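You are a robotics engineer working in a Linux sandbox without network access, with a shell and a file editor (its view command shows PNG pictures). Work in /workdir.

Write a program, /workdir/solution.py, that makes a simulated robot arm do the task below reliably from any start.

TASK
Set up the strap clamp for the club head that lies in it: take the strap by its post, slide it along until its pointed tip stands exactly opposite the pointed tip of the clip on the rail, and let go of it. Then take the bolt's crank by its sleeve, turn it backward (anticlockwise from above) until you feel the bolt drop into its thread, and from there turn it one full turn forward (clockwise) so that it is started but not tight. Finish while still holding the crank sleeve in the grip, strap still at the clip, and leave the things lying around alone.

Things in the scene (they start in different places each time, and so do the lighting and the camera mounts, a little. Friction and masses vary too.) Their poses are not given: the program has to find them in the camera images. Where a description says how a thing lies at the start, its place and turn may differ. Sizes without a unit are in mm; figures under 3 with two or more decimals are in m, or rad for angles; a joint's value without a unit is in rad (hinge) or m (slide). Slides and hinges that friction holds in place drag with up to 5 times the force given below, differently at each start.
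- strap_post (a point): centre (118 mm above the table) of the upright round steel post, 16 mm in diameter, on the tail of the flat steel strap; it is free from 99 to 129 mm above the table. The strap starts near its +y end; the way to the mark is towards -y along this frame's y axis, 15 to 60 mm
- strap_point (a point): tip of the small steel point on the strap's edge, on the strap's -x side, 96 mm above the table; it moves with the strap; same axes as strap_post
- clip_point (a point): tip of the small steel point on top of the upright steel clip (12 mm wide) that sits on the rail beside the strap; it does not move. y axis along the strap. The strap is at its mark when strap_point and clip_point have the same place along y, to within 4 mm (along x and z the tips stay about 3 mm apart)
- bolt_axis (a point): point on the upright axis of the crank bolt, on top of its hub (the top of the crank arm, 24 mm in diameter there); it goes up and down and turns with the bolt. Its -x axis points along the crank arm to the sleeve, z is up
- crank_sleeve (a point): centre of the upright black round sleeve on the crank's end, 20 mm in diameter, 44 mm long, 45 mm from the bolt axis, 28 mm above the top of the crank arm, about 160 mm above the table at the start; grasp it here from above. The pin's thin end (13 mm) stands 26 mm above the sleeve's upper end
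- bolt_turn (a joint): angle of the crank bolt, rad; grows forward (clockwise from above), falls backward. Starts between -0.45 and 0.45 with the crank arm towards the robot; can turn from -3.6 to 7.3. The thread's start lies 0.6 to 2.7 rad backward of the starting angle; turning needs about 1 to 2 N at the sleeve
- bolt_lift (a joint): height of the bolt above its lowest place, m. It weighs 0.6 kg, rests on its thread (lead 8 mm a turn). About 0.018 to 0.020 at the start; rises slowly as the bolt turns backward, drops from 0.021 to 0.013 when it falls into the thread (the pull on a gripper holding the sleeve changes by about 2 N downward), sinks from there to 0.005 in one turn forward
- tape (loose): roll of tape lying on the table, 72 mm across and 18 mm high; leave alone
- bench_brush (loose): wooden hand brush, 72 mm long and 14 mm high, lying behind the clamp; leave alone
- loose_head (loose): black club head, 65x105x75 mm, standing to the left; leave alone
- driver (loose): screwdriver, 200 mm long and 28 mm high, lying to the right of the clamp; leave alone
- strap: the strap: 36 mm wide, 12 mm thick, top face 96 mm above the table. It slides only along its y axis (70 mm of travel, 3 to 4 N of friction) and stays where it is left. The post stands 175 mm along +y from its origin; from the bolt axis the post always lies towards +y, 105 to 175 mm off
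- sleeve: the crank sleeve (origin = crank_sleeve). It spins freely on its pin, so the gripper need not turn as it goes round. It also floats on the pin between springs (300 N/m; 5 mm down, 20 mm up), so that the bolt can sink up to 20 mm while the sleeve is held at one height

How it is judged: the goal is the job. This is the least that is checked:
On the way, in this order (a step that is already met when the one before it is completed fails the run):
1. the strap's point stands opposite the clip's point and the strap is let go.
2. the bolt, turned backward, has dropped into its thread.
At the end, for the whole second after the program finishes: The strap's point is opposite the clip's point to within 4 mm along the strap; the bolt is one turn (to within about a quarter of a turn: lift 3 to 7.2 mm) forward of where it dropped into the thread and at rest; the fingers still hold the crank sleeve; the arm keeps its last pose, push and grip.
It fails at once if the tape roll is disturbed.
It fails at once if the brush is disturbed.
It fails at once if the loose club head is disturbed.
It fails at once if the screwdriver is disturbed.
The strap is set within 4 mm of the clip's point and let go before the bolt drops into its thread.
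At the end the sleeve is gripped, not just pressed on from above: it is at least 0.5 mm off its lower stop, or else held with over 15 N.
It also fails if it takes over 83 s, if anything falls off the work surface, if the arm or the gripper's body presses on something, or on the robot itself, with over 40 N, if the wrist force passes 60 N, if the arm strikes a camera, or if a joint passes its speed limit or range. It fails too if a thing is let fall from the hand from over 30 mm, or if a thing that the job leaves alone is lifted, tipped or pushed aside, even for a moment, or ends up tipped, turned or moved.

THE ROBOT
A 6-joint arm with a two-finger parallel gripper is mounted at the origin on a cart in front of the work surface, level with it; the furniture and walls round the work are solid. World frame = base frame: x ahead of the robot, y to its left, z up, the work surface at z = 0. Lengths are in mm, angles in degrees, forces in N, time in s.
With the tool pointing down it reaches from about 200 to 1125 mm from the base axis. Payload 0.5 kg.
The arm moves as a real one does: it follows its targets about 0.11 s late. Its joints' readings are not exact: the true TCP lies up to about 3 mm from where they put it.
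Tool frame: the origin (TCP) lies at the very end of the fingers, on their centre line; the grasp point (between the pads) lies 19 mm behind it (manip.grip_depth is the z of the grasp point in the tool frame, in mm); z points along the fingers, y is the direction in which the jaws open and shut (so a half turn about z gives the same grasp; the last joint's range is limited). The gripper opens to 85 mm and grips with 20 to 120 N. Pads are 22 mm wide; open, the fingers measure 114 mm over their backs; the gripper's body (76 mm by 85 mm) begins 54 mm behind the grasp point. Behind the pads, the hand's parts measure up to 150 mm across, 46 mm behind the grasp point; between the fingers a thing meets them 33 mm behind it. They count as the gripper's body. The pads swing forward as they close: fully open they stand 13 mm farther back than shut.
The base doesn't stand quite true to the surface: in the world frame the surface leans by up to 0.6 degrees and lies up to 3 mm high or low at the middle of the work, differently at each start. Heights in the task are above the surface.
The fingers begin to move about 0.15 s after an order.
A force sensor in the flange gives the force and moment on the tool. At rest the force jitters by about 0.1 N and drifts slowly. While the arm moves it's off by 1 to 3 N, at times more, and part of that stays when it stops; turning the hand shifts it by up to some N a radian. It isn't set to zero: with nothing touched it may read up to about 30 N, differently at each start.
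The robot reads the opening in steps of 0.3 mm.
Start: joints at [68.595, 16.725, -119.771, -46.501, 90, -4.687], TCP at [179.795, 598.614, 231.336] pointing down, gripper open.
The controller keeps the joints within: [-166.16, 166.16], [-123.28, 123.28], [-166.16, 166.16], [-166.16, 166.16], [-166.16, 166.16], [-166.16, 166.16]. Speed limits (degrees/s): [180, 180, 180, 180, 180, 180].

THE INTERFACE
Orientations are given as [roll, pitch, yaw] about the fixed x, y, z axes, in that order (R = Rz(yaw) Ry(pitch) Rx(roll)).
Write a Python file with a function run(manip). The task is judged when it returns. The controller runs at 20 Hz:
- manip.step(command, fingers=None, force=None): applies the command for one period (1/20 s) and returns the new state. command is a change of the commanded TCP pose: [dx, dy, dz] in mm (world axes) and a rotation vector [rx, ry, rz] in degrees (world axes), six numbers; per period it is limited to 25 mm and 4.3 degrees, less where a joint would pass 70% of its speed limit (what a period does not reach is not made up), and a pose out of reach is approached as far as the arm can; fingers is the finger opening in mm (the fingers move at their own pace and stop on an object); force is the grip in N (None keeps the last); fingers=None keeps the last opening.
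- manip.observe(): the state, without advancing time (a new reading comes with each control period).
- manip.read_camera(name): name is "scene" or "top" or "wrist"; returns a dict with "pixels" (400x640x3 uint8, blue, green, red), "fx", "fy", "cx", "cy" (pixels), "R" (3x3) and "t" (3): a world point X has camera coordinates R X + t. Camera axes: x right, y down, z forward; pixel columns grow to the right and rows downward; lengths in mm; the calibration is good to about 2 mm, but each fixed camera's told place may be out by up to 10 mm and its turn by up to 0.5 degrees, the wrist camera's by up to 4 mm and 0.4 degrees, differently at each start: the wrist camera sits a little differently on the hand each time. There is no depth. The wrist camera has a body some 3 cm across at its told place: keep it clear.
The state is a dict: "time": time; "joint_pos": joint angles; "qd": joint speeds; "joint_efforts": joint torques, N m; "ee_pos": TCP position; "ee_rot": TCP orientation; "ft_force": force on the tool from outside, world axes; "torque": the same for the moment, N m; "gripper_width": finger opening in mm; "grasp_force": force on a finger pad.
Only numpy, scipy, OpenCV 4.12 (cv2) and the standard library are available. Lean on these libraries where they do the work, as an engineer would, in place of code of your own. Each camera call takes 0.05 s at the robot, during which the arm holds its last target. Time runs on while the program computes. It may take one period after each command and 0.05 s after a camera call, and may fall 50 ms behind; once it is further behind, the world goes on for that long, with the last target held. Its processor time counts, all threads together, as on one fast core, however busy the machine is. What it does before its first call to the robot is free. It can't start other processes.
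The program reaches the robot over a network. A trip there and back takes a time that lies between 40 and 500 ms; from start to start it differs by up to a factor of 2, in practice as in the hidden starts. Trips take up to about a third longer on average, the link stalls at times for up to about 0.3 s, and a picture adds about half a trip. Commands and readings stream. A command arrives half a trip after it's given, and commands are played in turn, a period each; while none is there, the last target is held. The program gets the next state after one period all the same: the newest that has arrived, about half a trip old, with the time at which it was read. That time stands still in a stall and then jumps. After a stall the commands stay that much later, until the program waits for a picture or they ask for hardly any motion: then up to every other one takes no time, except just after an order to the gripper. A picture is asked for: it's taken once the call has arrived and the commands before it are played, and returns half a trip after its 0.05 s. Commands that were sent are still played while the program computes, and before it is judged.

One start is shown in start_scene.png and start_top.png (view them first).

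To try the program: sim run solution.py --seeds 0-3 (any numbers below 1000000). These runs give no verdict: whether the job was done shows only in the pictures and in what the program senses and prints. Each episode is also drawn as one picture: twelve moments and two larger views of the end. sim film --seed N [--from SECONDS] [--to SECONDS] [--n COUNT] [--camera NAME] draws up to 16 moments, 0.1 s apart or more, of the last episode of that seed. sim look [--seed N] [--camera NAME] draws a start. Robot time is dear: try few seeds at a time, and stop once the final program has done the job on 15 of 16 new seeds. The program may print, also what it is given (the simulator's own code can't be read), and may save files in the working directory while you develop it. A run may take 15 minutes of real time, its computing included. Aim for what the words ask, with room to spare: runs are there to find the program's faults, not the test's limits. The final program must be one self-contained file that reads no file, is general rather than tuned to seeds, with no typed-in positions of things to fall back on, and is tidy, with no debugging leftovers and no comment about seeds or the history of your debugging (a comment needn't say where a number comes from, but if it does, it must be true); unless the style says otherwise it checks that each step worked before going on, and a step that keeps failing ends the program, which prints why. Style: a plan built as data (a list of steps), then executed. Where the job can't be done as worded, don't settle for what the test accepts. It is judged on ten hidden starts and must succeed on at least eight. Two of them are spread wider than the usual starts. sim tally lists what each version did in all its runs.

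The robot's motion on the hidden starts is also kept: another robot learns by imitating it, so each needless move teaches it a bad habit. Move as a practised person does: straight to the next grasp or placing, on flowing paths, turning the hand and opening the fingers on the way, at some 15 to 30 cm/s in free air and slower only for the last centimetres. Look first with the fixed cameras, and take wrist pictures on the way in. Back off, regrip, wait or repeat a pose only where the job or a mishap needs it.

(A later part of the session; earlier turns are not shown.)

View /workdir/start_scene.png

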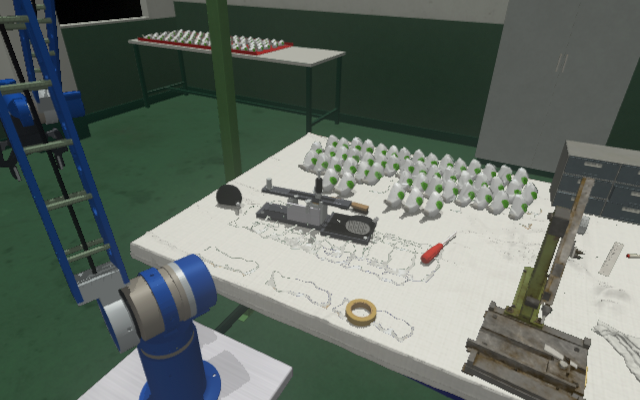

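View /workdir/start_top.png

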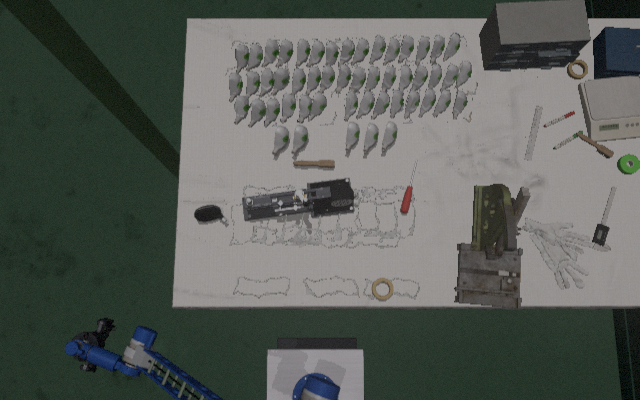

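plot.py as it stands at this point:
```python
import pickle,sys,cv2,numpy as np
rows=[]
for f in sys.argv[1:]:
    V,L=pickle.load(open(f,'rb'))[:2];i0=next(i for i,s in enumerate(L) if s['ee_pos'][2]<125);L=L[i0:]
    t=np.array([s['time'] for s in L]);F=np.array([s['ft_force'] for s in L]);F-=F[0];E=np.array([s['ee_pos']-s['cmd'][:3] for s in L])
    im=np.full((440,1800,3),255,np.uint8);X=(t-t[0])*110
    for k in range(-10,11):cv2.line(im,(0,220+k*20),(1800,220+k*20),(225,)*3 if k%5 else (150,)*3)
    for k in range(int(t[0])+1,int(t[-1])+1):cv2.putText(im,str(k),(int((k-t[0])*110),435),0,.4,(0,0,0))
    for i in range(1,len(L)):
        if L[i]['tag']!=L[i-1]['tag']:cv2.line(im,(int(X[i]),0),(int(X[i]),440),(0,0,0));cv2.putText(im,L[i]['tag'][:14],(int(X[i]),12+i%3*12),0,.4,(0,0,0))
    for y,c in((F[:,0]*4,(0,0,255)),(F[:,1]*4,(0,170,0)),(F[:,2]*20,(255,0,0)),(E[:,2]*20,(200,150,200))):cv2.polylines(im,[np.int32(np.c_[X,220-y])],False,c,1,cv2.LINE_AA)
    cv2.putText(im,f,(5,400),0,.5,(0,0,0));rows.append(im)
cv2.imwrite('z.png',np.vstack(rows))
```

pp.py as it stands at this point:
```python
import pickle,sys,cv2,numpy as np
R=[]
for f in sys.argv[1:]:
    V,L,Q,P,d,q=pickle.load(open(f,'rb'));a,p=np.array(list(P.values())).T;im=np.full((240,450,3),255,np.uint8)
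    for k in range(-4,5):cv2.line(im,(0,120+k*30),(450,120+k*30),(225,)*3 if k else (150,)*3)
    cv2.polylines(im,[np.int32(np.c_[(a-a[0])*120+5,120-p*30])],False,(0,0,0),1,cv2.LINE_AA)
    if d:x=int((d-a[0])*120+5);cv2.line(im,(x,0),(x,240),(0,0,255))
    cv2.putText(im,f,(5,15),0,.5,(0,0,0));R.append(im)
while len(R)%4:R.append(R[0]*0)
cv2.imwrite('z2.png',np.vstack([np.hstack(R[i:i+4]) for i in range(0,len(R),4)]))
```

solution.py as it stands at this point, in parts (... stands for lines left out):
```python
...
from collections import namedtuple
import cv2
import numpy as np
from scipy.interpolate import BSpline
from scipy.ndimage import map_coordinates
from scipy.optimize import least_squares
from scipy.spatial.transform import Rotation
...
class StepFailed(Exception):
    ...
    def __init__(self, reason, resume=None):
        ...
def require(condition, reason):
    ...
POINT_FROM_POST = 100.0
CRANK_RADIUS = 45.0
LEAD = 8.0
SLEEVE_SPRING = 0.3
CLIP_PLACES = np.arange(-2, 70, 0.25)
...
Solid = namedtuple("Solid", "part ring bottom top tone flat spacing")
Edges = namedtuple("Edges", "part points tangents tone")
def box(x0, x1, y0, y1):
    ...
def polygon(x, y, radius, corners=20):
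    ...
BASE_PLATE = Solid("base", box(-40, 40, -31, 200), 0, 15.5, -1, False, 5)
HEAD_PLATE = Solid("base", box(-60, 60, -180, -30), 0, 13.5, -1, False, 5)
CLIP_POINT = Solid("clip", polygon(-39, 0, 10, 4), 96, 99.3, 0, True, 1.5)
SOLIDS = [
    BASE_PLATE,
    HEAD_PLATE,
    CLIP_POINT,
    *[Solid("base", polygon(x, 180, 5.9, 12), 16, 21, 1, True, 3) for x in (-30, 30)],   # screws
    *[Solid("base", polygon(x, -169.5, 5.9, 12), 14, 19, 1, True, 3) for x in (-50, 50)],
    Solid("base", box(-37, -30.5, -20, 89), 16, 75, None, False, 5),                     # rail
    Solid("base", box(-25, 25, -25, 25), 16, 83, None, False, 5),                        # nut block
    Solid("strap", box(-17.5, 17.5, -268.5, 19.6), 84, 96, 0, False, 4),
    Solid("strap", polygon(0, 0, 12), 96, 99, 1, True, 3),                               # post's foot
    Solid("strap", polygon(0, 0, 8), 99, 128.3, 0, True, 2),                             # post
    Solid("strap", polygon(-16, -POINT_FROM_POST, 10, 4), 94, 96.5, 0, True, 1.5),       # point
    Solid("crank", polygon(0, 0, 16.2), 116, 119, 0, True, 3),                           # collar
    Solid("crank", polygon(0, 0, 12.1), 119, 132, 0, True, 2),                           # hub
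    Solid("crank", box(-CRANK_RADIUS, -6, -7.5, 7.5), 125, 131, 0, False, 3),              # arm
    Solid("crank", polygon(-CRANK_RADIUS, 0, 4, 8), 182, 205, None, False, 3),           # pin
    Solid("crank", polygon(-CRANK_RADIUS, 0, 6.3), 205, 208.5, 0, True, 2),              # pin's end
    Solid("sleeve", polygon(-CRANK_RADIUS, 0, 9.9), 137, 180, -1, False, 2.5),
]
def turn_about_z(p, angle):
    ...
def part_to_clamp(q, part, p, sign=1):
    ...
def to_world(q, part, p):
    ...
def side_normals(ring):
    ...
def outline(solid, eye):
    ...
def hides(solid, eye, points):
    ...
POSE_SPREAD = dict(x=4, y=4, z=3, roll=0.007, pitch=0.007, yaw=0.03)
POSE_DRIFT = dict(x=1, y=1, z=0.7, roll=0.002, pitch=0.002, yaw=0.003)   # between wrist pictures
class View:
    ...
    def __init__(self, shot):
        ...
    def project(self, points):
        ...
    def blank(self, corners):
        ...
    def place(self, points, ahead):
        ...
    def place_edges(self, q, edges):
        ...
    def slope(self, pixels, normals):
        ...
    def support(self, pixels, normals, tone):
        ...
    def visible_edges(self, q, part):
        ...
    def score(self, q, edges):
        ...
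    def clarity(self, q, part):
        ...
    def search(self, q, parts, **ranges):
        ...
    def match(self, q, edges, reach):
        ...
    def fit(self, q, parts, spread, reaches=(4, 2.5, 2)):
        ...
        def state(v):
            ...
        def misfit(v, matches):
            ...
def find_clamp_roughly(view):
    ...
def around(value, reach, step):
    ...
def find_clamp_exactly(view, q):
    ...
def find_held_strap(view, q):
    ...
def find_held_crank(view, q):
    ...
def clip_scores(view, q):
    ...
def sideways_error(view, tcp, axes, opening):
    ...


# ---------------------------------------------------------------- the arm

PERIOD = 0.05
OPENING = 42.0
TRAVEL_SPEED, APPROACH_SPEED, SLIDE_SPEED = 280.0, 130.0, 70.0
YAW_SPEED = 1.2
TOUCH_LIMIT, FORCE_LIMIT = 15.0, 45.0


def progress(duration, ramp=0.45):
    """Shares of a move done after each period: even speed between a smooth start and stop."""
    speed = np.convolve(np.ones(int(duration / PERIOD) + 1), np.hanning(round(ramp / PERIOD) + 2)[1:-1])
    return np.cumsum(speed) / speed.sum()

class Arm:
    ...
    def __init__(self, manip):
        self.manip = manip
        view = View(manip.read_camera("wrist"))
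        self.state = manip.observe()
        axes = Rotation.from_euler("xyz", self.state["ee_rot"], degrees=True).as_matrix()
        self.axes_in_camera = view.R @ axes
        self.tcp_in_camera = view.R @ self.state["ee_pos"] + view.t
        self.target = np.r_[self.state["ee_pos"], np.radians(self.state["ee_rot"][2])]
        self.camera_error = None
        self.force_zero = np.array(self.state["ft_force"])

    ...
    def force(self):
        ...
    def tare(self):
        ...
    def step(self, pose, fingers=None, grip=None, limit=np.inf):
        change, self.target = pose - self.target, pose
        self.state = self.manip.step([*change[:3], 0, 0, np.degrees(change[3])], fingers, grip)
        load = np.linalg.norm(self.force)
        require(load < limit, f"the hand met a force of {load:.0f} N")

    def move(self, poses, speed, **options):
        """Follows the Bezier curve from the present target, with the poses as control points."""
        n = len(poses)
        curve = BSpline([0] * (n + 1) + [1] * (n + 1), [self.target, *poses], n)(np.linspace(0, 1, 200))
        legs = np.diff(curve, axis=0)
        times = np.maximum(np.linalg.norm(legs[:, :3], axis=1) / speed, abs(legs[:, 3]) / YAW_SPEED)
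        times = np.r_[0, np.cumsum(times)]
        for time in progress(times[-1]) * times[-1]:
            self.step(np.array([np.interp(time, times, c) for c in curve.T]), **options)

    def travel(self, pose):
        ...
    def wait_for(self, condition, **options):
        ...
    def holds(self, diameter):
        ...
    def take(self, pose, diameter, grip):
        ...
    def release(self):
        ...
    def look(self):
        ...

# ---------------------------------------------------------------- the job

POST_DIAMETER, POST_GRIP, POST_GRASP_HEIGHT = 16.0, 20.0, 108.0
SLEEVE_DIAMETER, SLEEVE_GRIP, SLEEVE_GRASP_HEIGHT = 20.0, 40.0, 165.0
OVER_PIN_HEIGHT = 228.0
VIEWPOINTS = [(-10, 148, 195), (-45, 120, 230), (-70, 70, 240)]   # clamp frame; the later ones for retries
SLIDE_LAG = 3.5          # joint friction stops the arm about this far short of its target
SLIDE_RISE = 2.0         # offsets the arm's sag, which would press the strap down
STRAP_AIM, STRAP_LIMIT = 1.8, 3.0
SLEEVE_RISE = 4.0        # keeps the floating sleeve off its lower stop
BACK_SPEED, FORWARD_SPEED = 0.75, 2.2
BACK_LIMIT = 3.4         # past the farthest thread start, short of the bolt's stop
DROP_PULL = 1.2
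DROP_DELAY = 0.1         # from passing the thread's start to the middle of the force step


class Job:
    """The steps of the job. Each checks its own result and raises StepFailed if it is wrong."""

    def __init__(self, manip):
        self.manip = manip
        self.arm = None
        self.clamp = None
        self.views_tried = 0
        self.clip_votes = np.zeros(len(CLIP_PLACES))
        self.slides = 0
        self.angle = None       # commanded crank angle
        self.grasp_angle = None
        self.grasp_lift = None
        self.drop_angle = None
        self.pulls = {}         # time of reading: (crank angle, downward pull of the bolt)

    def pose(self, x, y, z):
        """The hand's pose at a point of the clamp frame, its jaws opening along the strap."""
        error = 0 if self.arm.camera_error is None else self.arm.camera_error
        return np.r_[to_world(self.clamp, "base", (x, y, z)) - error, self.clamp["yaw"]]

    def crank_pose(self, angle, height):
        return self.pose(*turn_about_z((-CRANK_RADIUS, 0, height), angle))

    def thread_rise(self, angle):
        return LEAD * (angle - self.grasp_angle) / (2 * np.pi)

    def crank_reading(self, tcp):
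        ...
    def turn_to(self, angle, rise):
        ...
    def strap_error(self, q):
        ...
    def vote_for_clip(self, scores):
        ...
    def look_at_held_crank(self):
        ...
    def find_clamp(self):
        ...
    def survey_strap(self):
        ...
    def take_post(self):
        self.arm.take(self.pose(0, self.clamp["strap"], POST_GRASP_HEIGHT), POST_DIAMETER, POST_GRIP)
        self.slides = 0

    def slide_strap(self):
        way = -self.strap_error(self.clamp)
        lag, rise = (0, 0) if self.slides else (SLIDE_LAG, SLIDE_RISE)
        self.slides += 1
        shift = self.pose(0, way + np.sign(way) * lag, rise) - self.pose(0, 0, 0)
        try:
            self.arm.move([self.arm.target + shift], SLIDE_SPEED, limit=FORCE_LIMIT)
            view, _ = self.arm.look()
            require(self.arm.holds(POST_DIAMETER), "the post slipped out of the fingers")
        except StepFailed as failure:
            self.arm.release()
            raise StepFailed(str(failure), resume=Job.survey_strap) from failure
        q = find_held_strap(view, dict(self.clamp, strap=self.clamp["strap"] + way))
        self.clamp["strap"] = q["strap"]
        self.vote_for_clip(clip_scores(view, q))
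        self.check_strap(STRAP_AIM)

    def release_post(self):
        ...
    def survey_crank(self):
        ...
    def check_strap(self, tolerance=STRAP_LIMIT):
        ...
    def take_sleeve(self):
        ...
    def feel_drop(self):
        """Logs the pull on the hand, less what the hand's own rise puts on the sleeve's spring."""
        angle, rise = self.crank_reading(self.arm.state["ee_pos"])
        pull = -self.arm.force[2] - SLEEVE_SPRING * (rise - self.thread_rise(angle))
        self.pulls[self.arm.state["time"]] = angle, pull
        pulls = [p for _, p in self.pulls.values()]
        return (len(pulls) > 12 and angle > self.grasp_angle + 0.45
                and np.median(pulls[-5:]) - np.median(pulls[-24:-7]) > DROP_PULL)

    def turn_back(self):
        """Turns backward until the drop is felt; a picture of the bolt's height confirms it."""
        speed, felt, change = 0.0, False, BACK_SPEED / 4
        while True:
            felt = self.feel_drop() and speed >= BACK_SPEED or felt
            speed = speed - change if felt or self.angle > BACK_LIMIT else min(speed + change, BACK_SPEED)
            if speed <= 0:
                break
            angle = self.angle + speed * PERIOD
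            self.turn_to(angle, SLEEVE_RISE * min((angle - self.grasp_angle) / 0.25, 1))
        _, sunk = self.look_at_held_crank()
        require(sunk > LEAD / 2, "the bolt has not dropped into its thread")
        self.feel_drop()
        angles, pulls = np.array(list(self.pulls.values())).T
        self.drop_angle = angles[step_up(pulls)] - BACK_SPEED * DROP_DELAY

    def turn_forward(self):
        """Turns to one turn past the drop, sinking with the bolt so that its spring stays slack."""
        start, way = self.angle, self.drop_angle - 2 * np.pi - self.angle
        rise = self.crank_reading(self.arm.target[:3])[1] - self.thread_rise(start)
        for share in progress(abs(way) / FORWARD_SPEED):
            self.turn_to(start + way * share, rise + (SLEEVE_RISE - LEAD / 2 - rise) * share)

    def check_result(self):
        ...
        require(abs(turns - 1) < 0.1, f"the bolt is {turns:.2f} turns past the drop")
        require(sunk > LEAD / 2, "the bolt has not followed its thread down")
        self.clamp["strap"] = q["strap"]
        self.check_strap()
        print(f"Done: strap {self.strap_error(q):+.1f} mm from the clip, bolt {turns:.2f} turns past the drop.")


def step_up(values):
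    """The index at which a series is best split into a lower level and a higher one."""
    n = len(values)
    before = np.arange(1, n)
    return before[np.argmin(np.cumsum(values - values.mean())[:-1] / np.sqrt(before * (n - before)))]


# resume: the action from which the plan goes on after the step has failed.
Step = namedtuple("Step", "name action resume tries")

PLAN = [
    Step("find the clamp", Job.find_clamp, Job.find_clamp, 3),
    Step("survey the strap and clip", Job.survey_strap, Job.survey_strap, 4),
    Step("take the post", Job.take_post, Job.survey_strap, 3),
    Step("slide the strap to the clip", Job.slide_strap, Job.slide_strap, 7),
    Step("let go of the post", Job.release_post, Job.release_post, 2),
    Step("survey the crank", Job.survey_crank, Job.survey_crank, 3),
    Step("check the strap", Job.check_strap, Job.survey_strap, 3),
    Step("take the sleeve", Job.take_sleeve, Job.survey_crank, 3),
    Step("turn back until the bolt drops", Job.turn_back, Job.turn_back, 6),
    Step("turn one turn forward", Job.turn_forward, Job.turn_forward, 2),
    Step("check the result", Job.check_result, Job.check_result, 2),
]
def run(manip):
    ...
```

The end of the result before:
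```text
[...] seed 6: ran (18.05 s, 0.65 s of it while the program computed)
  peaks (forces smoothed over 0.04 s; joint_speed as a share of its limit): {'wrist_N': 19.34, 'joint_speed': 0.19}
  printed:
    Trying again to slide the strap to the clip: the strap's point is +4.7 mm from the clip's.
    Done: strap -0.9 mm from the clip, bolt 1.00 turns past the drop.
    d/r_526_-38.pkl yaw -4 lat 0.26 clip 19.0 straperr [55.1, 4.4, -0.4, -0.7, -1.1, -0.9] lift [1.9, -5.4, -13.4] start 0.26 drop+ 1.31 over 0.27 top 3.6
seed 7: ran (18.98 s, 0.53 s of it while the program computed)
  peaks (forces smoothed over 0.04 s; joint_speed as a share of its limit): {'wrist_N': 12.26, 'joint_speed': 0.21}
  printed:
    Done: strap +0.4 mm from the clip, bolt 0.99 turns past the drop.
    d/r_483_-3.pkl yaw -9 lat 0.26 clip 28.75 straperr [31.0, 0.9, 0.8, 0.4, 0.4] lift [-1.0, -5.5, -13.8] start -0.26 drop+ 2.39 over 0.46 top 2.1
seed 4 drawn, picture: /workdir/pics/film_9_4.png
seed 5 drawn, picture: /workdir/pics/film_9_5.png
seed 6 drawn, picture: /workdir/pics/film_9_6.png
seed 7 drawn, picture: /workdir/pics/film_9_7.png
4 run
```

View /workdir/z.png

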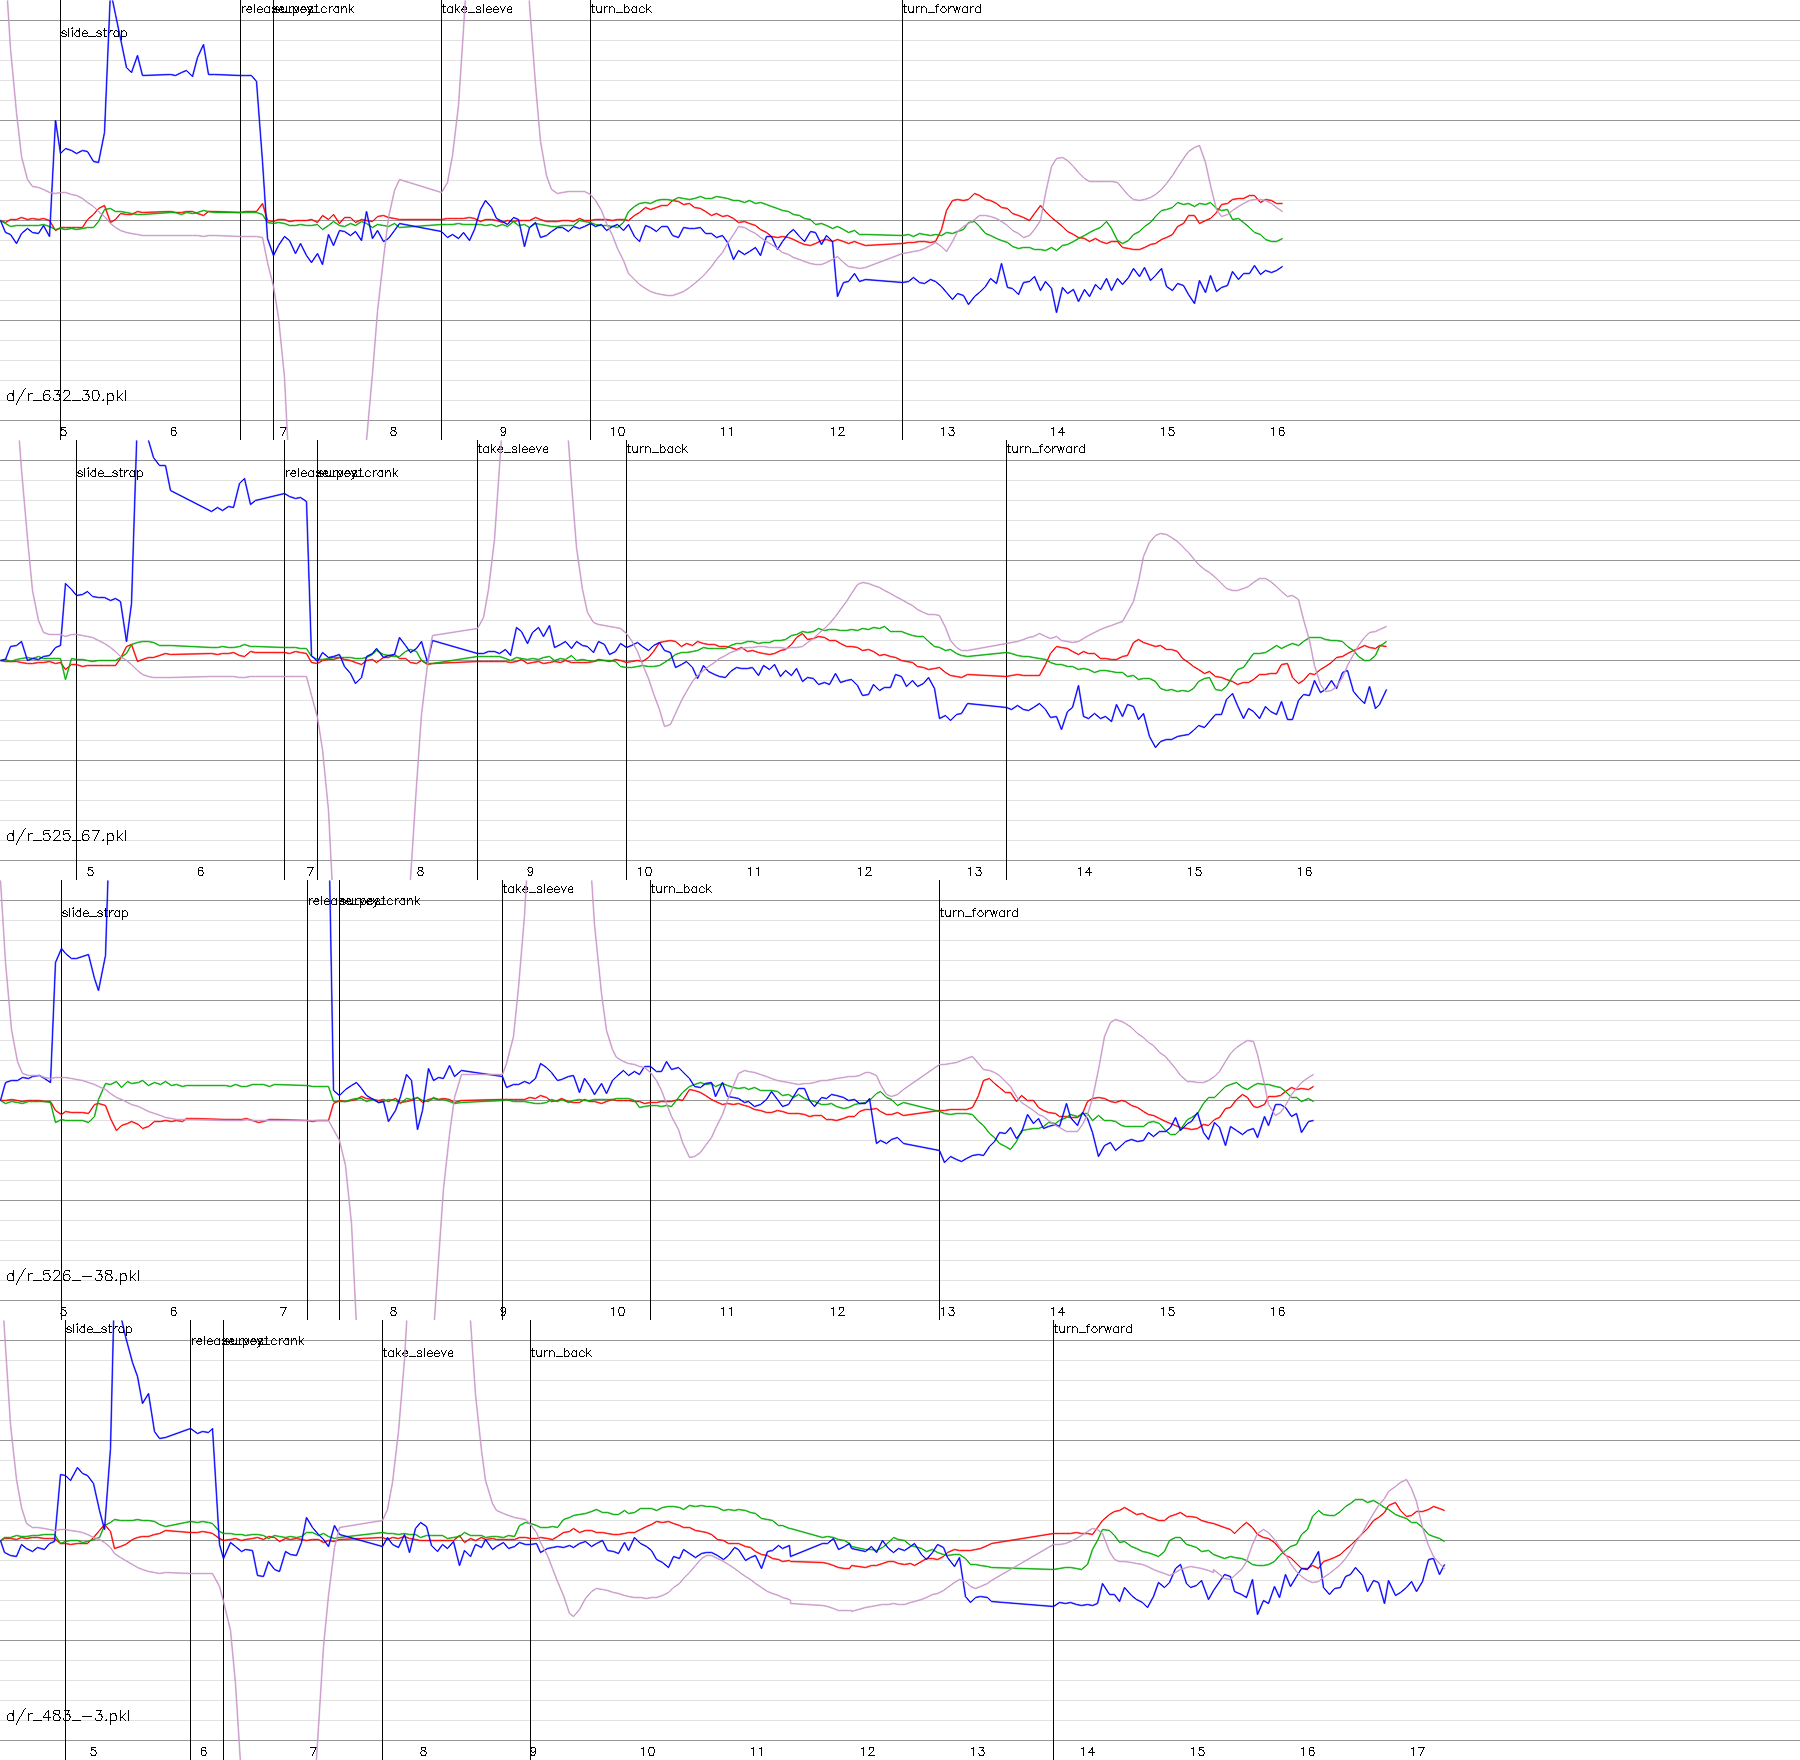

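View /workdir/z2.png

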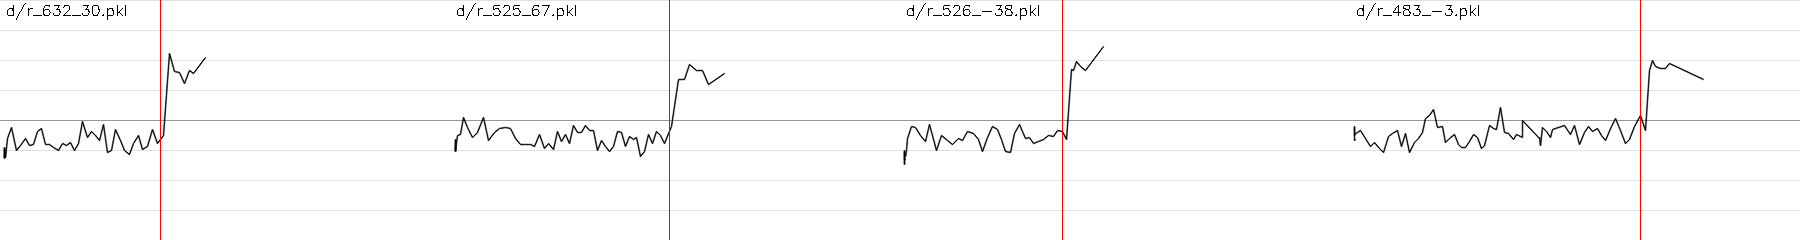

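```bash
cd /workdir; cat > t6.py <<'E'
from solution import *
import pickle,sys
np.set_printoptions(precision=2,suppress=True,linewidth=200)
for f in sys.argv[1:]:
    V,L,Q,P,d,q=pickle.load(open(f,'rb'));q=Q[0][1]
    class M:
        i=1
        def read_camera(s,n):return V[s.i][0]
        def observe(s):return V[s.i][1]
    m=M();a=Arm(m);m.i=2;a.look();m.i=3;_,tcp=a.look()
    Y=lambda p:turn_about_z(p[:3]+a.camera_error-to_world(q,'base',(0,0,108)),-q['yaw'])[1]
    print(f,'init off',np.array([179.795,598.614,231.336])-V[1][1]['ee_pos'],'camerr',a.camera_error,'strap0',round(q['strap'],1),'strap1',round(Q[1][1]['strap'],1),'tcp at pic',round(Y(tcp),1),V[3][1]['time'],Y(V[3][1]['ee_pos']))
    S=[s for s in L if s['tag']=='slide_strap']
    for k in(lambda s:s['time'],lambda s:Y(s['cmd']),lambda s:Y(s['ee_pos']),lambda s:s['joint_efforts'][0]):print(' '.join(f'{k(s):6.2f}' for s in S))
E
python3 t6.py d/r_*
```

```text
d/r_483_-3.pkl init off [0.03 0.1  0.56] camerr [0.14 0.79 0.  ] strap0 159.8 strap1 129.6 tcp at pic 129.3 5.875 128.66743247297242
  4.78   4.83   4.88   4.93   4.97   5.03   5.08   5.13   5.18   5.22   5.28   5.33   5.38   5.43   5.48   5.53   5.58   5.63   5.68
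159.70 159.42 158.72 157.45 155.54 153.05 150.15 147.03 143.84 140.66 137.48 134.36 131.45 128.97 127.06 125.78 125.09 124.81 124.75
159.67 159.66 159.65 159.66 159.67 159.66 159.65 159.62 158.80 157.31 154.40 151.95 148.28 145.07 141.84 138.70 135.83 133.37 131.44
  4.76   4.78   4.71   4.24   3.16   0.05  -4.53  -6.55  -7.76  -8.03  -7.76  -7.43  -7.14  -6.94  -6.67  -6.31  -5.89  -5.52  -5.28
d/r_525_67.pkl init off [0.32 0.8  1.2 ] camerr [-0.14 -0.58 -0.  ] strap0 160.9 strap1 135.1 tcp at pic 134.3 6.0917 133.58460057381114
  4.92   4.97   5.02   5.06   5.12   5.17   5.22   5.27   5.32   5.37   5.42   5.47   5.52   5.57   5.62   5.67   5.72   5.77   6.14   6.19   6.24   6.29   6.34   6.39   6.44   6.49   6.54
160.86 160.57 159.85 158.55 156.59 154.04 151.06 147.86 144.59 141.32 138.12 135.14 132.59 130.63 129.33 128.61 128.32 128.26 128.20 127.96 127.52 126.92 126.25 125.64 125.20 124.97 124.91
161.61 161.61 161.62 161.61 161.62 161.64 161.61 161.61 161.60 161.60 161.34 160.21 158.17 155.34 152.20 148.91 145.63 142.49 133.55 133.55 133.55 133.54 133.53 133.40 133.09 132.55 131.90
  4.25   4.24   4.24   4.23   4.21   4.03   3.30   1.59  -1.48  -5.32  -6.44  -7.47  -7.74  -7.16  -6.80  -6.49  -6.16  -5.78  -5.56  -5.54  -5.57  -5.85  -6.53  -6.02  -6.36  -5.82  -5.70
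d/r_526_-38.pkl init off [0.33 0.81 1.2 ] camerr [-0.1 -1.5 -0. ] strap0 174.1 strap1 123.4 tcp at pic 122.6 6.4083 121.88440336392436
  5.02   5.06   5.11   5.16   5.21   5.27   5.32   5.36   5.42   5.47   5.52   5.57   5.62   5.66   5.72   5.76   5.81   5.87   5.92   5.97   6.02   6.07   6.12   6.16   6.22   6.51   6.55   6.60   6.66   6.70   6.76   6.81   6.86   6.91   6.95
174.03 173.72 172.97 171.59 169.52 166.83 163.69 160.31 156.86 153.41 149.97 146.52 143.07 139.63 136.18 132.73 129.29 125.91 122.76 120.07 118.00 116.62 115.87 115.57 115.50 115.46 115.25 114.78 114.06 113.17 112.28 111.55 111.08 110.88 110.83
174.15 174.15 174.15 174.16 174.16 174.16 174.14 174.07 173.78 172.05 169.79 166.88 163.65 160.86 156.85 153.97 150.50 146.43 142.93 139.43 135.98 132.64 129.55 127.34 124.86 121.81 121.81 121.81 121.81 121.81 121.56 121.09 120.43 119.61 118.93
  3.94   3.94   3.87   3.44   2.19  -0.94  -3.88  -5.79  -8.61  -8.68  -9.15  -8.73  -8.46  -8.33  -8.21  -8.15  -8.09  -8.02  -7.97  -7.87  -7.66  -7.33  -6.92  -6.57  -6.28  -6.86  -6.83  -6.84  -7.22  -7.96  -7.35  -7.49  -7.50  -7.10  -6.90
d/r_632_30.pkl init off [0.31 0.8  1.2 ] camerr [-0.12 -0.89  0.  ] strap0 168.9 strap1 148.1 tcp at pic 148.0 5.9583 147.3223347214484
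  5.01   5.06   5.11   5.16   5.21   5.26   5.31   5.36   5.41   5.46   5.51   5.56   5.61   5.66   5.71   5.76   6.01   6.06   6.11   6.16   6.21   6.26   6.31   6.36   6.41
168.83 168.52 167.77 166.38 164.31 161.61 158.46 155.07 151.68 148.53 145.83 143.76 142.37 141.62 141.31 141.25 141.18 140.95 140.52 139.92 139.25 138.65 138.22 137.99 137.92
169.65 169.65 169.64 169.64 169.65 169.63 169.63 169.62 169.46 168.04 165.66 162.68 159.43 156.23 153.36 151.01 147.24 147.25 147.26 147.24 147.24 147.10 146.72 146.13 145.48
  4.10   4.11   4.07   3.81   2.94   0.97  -2.41  -5.79  -7.85  -8.45  -8.27  -7.59  -6.99  -6.45  -5.97  -5.64  -6.10  -6.13  -6.17  -6.47  -7.17  -6.79  -6.87  -6.36  -6.22
```

```bash
cd /workdir; python3 - <<'E'
s=open('solution.py').read()
def rep(a,b):
    global s
    assert s.count(a)==1,a
    s=s.replace(a,b)
rep('''YAW_SPEED = 1.2
''','''YAW_SPEED = 1.2
MOST_LAG = 9.0           # the most that joint friction is taken to hold the hand short of its target
''')
rep('''        self.camera_error = None
''','''        self.sent = [self.target[:3]]
        self.delay = None           # periods from giving a target to reading the hand there
        self.camera_error = None    # where the wrist camera sees things, less where they are
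''')
rep('''        self.state = self.manip.step(''','''        self.sent.append(pose[:3])
        self.state = self.manip.step(''')
rep('''        for time in progress(times[-1]) * times[-1]:
            self.step(np.array([np.interp(time, times, c) for c in curve.T]), **options)
''','''        behind = []
        for time in progress(times[-1]) * times[-1]:
            self.step(np.array([np.interp(time, times, c) for c in curve.T]), **options)
            behind.append(np.linalg.norm(self.sent[::-1] - self.state["ee_pos"], axis=1).argmin())
        if self.delay is None:      # the first move is long and fast, so it shows the delay best
            self.delay = int(np.median(behind))

    def slide(self, direction, distance, rise):
        """Moves the hand itself a distance, leading the target by the lag that friction causes."""
        goal = self.state["ee_pos"] + distance * direction
        speed = 0.0
        for count in range(round(3 / PERIOD)):
            acting = self.sent[-1 - self.delay]
            lag = np.clip((acting - self.state["ee_pos"]) @ direction, -MOST_LAG, MOST_LAG)
            left = (goal - self.target[:3]) @ direction + lag
            if left < 0.4 and (self.target[:3] - acting) @ direction < 1.5:
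                break
            speed = np.clip(left / 0.16, 0, min(speed + SLIDE_SPEED / 5, SLIDE_SPEED))
            shift = direction * speed * PERIOD + [0, 0, rise / 8 if count < 8 else 0]
            self.step(self.target + [*shift, 0], limit=FORCE_LIMIT)
''')
rep('''SLIDE_LAG = 3.5          # joint friction stops the arm about this far short of its target
SLIDE_RISE = 2.0 ''','SLIDE_RISE = 3.0 ')
rep('''POST_DIAMETER, POST_GRIP)
        self.slides = 0
''','''POST_DIAMETER, POST_GRIP)
        self.clamp["strap"] = (self.arm.state["ee_pos"] - self.pose(0, 0, POST_GRASP_HEIGHT)[:3]) @ self.along()
        self.slide_rise = SLIDE_RISE
''')
rep('        self.slides = 0\n','        self.slide_rise = 0.0\n')
rep('''        lag, rise = (0, 0) if self.slides else (SLIDE_LAG, SLIDE_RISE)
        self.slides += 1
        shift = self.pose(0, way + np.sign(way) * lag, rise) - self.pose(0, 0, 0)
        try:
            self.arm.move([self.arm.target + shift], SLIDE_SPEED, limit=FORCE_LIMIT)
''','''        try:
            self.arm.slide(np.sign(way) * self.along(), abs(way), self.slide_rise)
            self.slide_rise = 0.0
''')
rep('''    def crank_pose(''','''    def along(self):
        return (self.pose(0, 1, 0) - self.pose(0, 0, 0))[:3]

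    def crank_pose(''')
rep('STRAP_AIM, STRAP_LIMIT = 1.8, 3.0','STRAP_AIM, STRAP_LIMIT = 2.0, 3.0')
rep('''DROP_DELAY = 0.1         # from passing the thread's start to the middle of the force step''','''DROP_DELAY = 0.06        # from passing the thread's start to the first reading of the stronger pull''')
rep('''BACK_SPEED, FORWARD''','''SLEEVE_END_RISE = -2.0   # the same after the drop, which leaves the bolt one lead lower
BACK_SPEED, FORWARD''')
rep('(SLEEVE_RISE - LEAD / 2 - rise) * share)','(SLEEVE_END_RISE - rise) * min(3 * share, 1))')
rep("so that its spring stays slack","so as not to lift it")
a=s.index('def step_up');b=s.index('# resume: the action')
s=s[:a]+'''def step_up(values, window=8):
    """The index at which a series steps up most over both its recent and its usual level."""
    def height(i):
        return values[i:i + window].mean() - max(values[i - window:i].mean(), np.median(values[:i]))

    return max(range(window, len(values) - 1), key=height)


'''+s[b:]
rep('''            felt = self.feel_drop() and speed >= BACK_SPEED or felt
''','''            if self.feel_drop() and speed >= BACK_SPEED:
                felt = True
''')
rep('''"""Logs the pull on the hand, less what the hand's own rise puts on the sleeve's spring."""''','''"""Logs the pull on the hand, less the part due to its own rise. True if it has just jumped."""''')
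open('solution.py','w').write(s)
E
cat solution.py dbg.py > dev.py; sim run dev.py --seeds 8-11; F=$(ls -tr d/r_*|tail -4); python3 t6.py $F; python3 plot.py $F; python3 pp.py $F
```

View /workdir/z.png

```text
seed 8: ran (17.2 s, 0.57 s of it while the program computed)
  peaks (forces smoothed over 0.04 s; joint_speed as a share of its limit): {'wrist_N': 11.86, 'joint_speed': 0.21}
  printed:
    Done: strap -0.9 mm from the clip, bolt 0.98 turns past the drop.
    d/r_434_168.pkl yaw 10 lat 0.27 clip 29.0 straperr [42.0, -0.7, -0.7, -0.9, -0.9] lift [0.3, -5.6, -14.0] start -0.08 drop+ 1.74 over 0.21 top 2.5
seed 9: ran (18.52 s, 0.52 s of it while the program computed)
  peaks (forces smoothed over 0.04 s; joint_speed as a share of its limit): {'wrist_N': 9.61, 'joint_speed': 0.22}
  printed:
    Done: strap +0.1 mm from the clip, bolt 0.98 turns past the drop.
    d/r_522_-29.pkl yaw 10 lat 0.23 clip 27.75 straperr [42.4, 0.2, 0.4, 0.2, 0.1] lift [0.7, -4.5, -13.2] start -0.18 drop+ 2.47 over 0.27 top 3.9
seed 10: ran (18.22 s, 0.54 s of it while the program computed)
  peaks (forces smoothed over 0.04 s; joint_speed as a share of its limit): {'wrist_N': 9.53, 'joint_speed': 0.16}
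  printed:
    Done: strap +1.7 mm from the clip, bolt 0.99 turns past the drop.
    d/r_628_81.pkl yaw -12 lat 0.24 clip 43.25 straperr [29.5, 1.9, 1.7, 1.9, 1.7] lift [-0.8, -4.2, -13.3] start -0.22 drop+ 2.41 over 0.24 top 2.3
seed 11: ran (17.39 s, 0.57 s of it while the program computed)
  peaks (forces smoothed over 0.04 s; joint_speed as a share of its limit): {'wrist_N': 11.52, 'joint_speed': 0.22}
  printed:
    Done: strap -0.8 mm from the clip, bolt 0.98 turns past the drop.
    d/r_455_-93.pkl yaw -16 lat 0.27 clip 33.75 straperr [31.5, -0.5, -0.8, -0.9, -0.8] lift [1.0, -4.7, -13.3] start -0.01 drop+ 1.42 over 0.30 top 2.8
seed 8 drawn, picture: /workdir/pics/film_13_8.png
seed 9 drawn, picture: /workdir/pics/film_13_9.png
seed 10 drawn, picture: /workdir/pics/film_13_10.png
seed 11 drawn, picture: /workdir/pics/film_13_11.png
4 run
d/r_628_81.pkl init off [0.33 0.79 1.19] camerr [ 0.47  2.25 -0.  ] strap0 172.8 strap1 145.2 tcp at pic 144.6 5.9 144.18363732645136
  4.88   4.92   4.97   5.03   5.08   5.12   5.17   5.22   5.28   5.33   5.38   5.42   5.47   5.53   5.58   5.62   5.68   5.72
172.09 170.69 168.59 165.79 162.29 158.79 155.29 151.79 148.29 145.27 143.19 141.80 140.87 140.17 139.60 139.21 138.97 138.87
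173.47 173.48 173.49 173.48 173.47 173.45 172.90 170.61 167.44 163.93 160.30 156.73 153.41 150.67 148.59 147.11 145.96 145.35
  4.22   4.23   3.28   0.94  -3.63  -6.15  -7.88  -6.75  -5.84  -5.34  -5.06  -4.86  -4.43  -4.20  -4.20  -4.38  -4.59  -4.65
d/r_455_-93.pkl init off [0.03 0.11 0.57] camerr [-0.35 -1.25 -0.  ] strap0 165.3 strap1 133.3 tcp at pic 134.2 6.1167 133.8166537117378
  5.12   5.17   5.22   5.27   5.32   5.37   5.42   5.47   5.52   5.57   5.62   5.67   5.72   5.77   5.82   5.87   5.92
164.56 163.16 161.06 158.26 154.76 151.26 147.76 144.26 140.76 137.48 135.27 133.83 132.89 132.44 131.93 131.67 131.61
165.69 165.68 165.69 165.69 165.67 165.63 164.63 162.32 159.00 155.33 151.61 147.93 143.80 141.17 138.66 136.84 135.63
  4.55   4.65   4.13   1.67  -2.97  -6.69  -8.07  -7.54  -6.00  -5.31  -5.01  -4.83  -4.31  -3.88  -3.73  -3.74  -3.94
d/r_434_168.pkl init off [0.05 0.1  0.56] camerr [-0.19  1.08  0.  ] strap0 171.0 strap1 128.3 tcp at pic 128.3 5.5833 128.0733376877841
  4.38   4.42   4.47   4.53   4.58   4.62   4.67   4.72   4.78   4.83   4.88   4.92   4.97   5.03   5.08   5.12   5.17   5.22   5.28   5.33   5.38
170.28 168.88 166.78 163.98 160.48 156.98 153.48 149.98 146.48 142.98 139.48 135.98 132.57 130.27 128.71 127.66 126.93 126.36 126.06 125.96 125.96
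170.98 170.99 171.00 170.98 170.97 170.94 170.35 168.17 164.83 161.11 157.35 153.65 150.02 146.44 142.89 139.38 136.20 133.62 131.70 130.34 129.39
  4.68   4.69   4.22   1.97  -2.25  -6.02  -8.03  -7.41  -5.66  -4.89  -4.60  -4.53  -4.61  -4.69  -4.70  -4.30  -3.71  -3.50  -3.55  -3.72  -3.83
d/r_522_-29.pkl init off [0.05 0.09 0.55] camerr [ 0.34 -1.87  0.  ] strap0 170.2 strap1 128.0 tcp at pic 128.0 6.0083 127.68205515522659
  4.83   4.88   4.92   4.97   5.03   5.08   5.12   5.17   5.22   5.28   5.33   5.38   5.42   5.47   5.53   5.58   5.62   5.67   5.72   5.78   5.83
169.48 168.08 165.98 163.18 159.68 156.18 152.68 149.18 145.68 142.18 138.68 135.18 131.78 129.60 128.21 127.32 126.72 126.18 125.86 125.70 125.65
169.99 169.97 169.98 169.97 169.98 169.93 169.04 166.59 163.53 160.18 156.53 152.62 148.61 144.77 141.06 137.54 134.52 132.21 130.61 129.51 128.76
  4.73   4.76   3.65   0.39  -4.86  -7.33  -8.98  -8.02  -7.45  -7.50  -7.40  -7.13  -6.55  -6.63  -6.65  -5.89  -5.36  -5.28  -5.44  -5.71  -5.82
```

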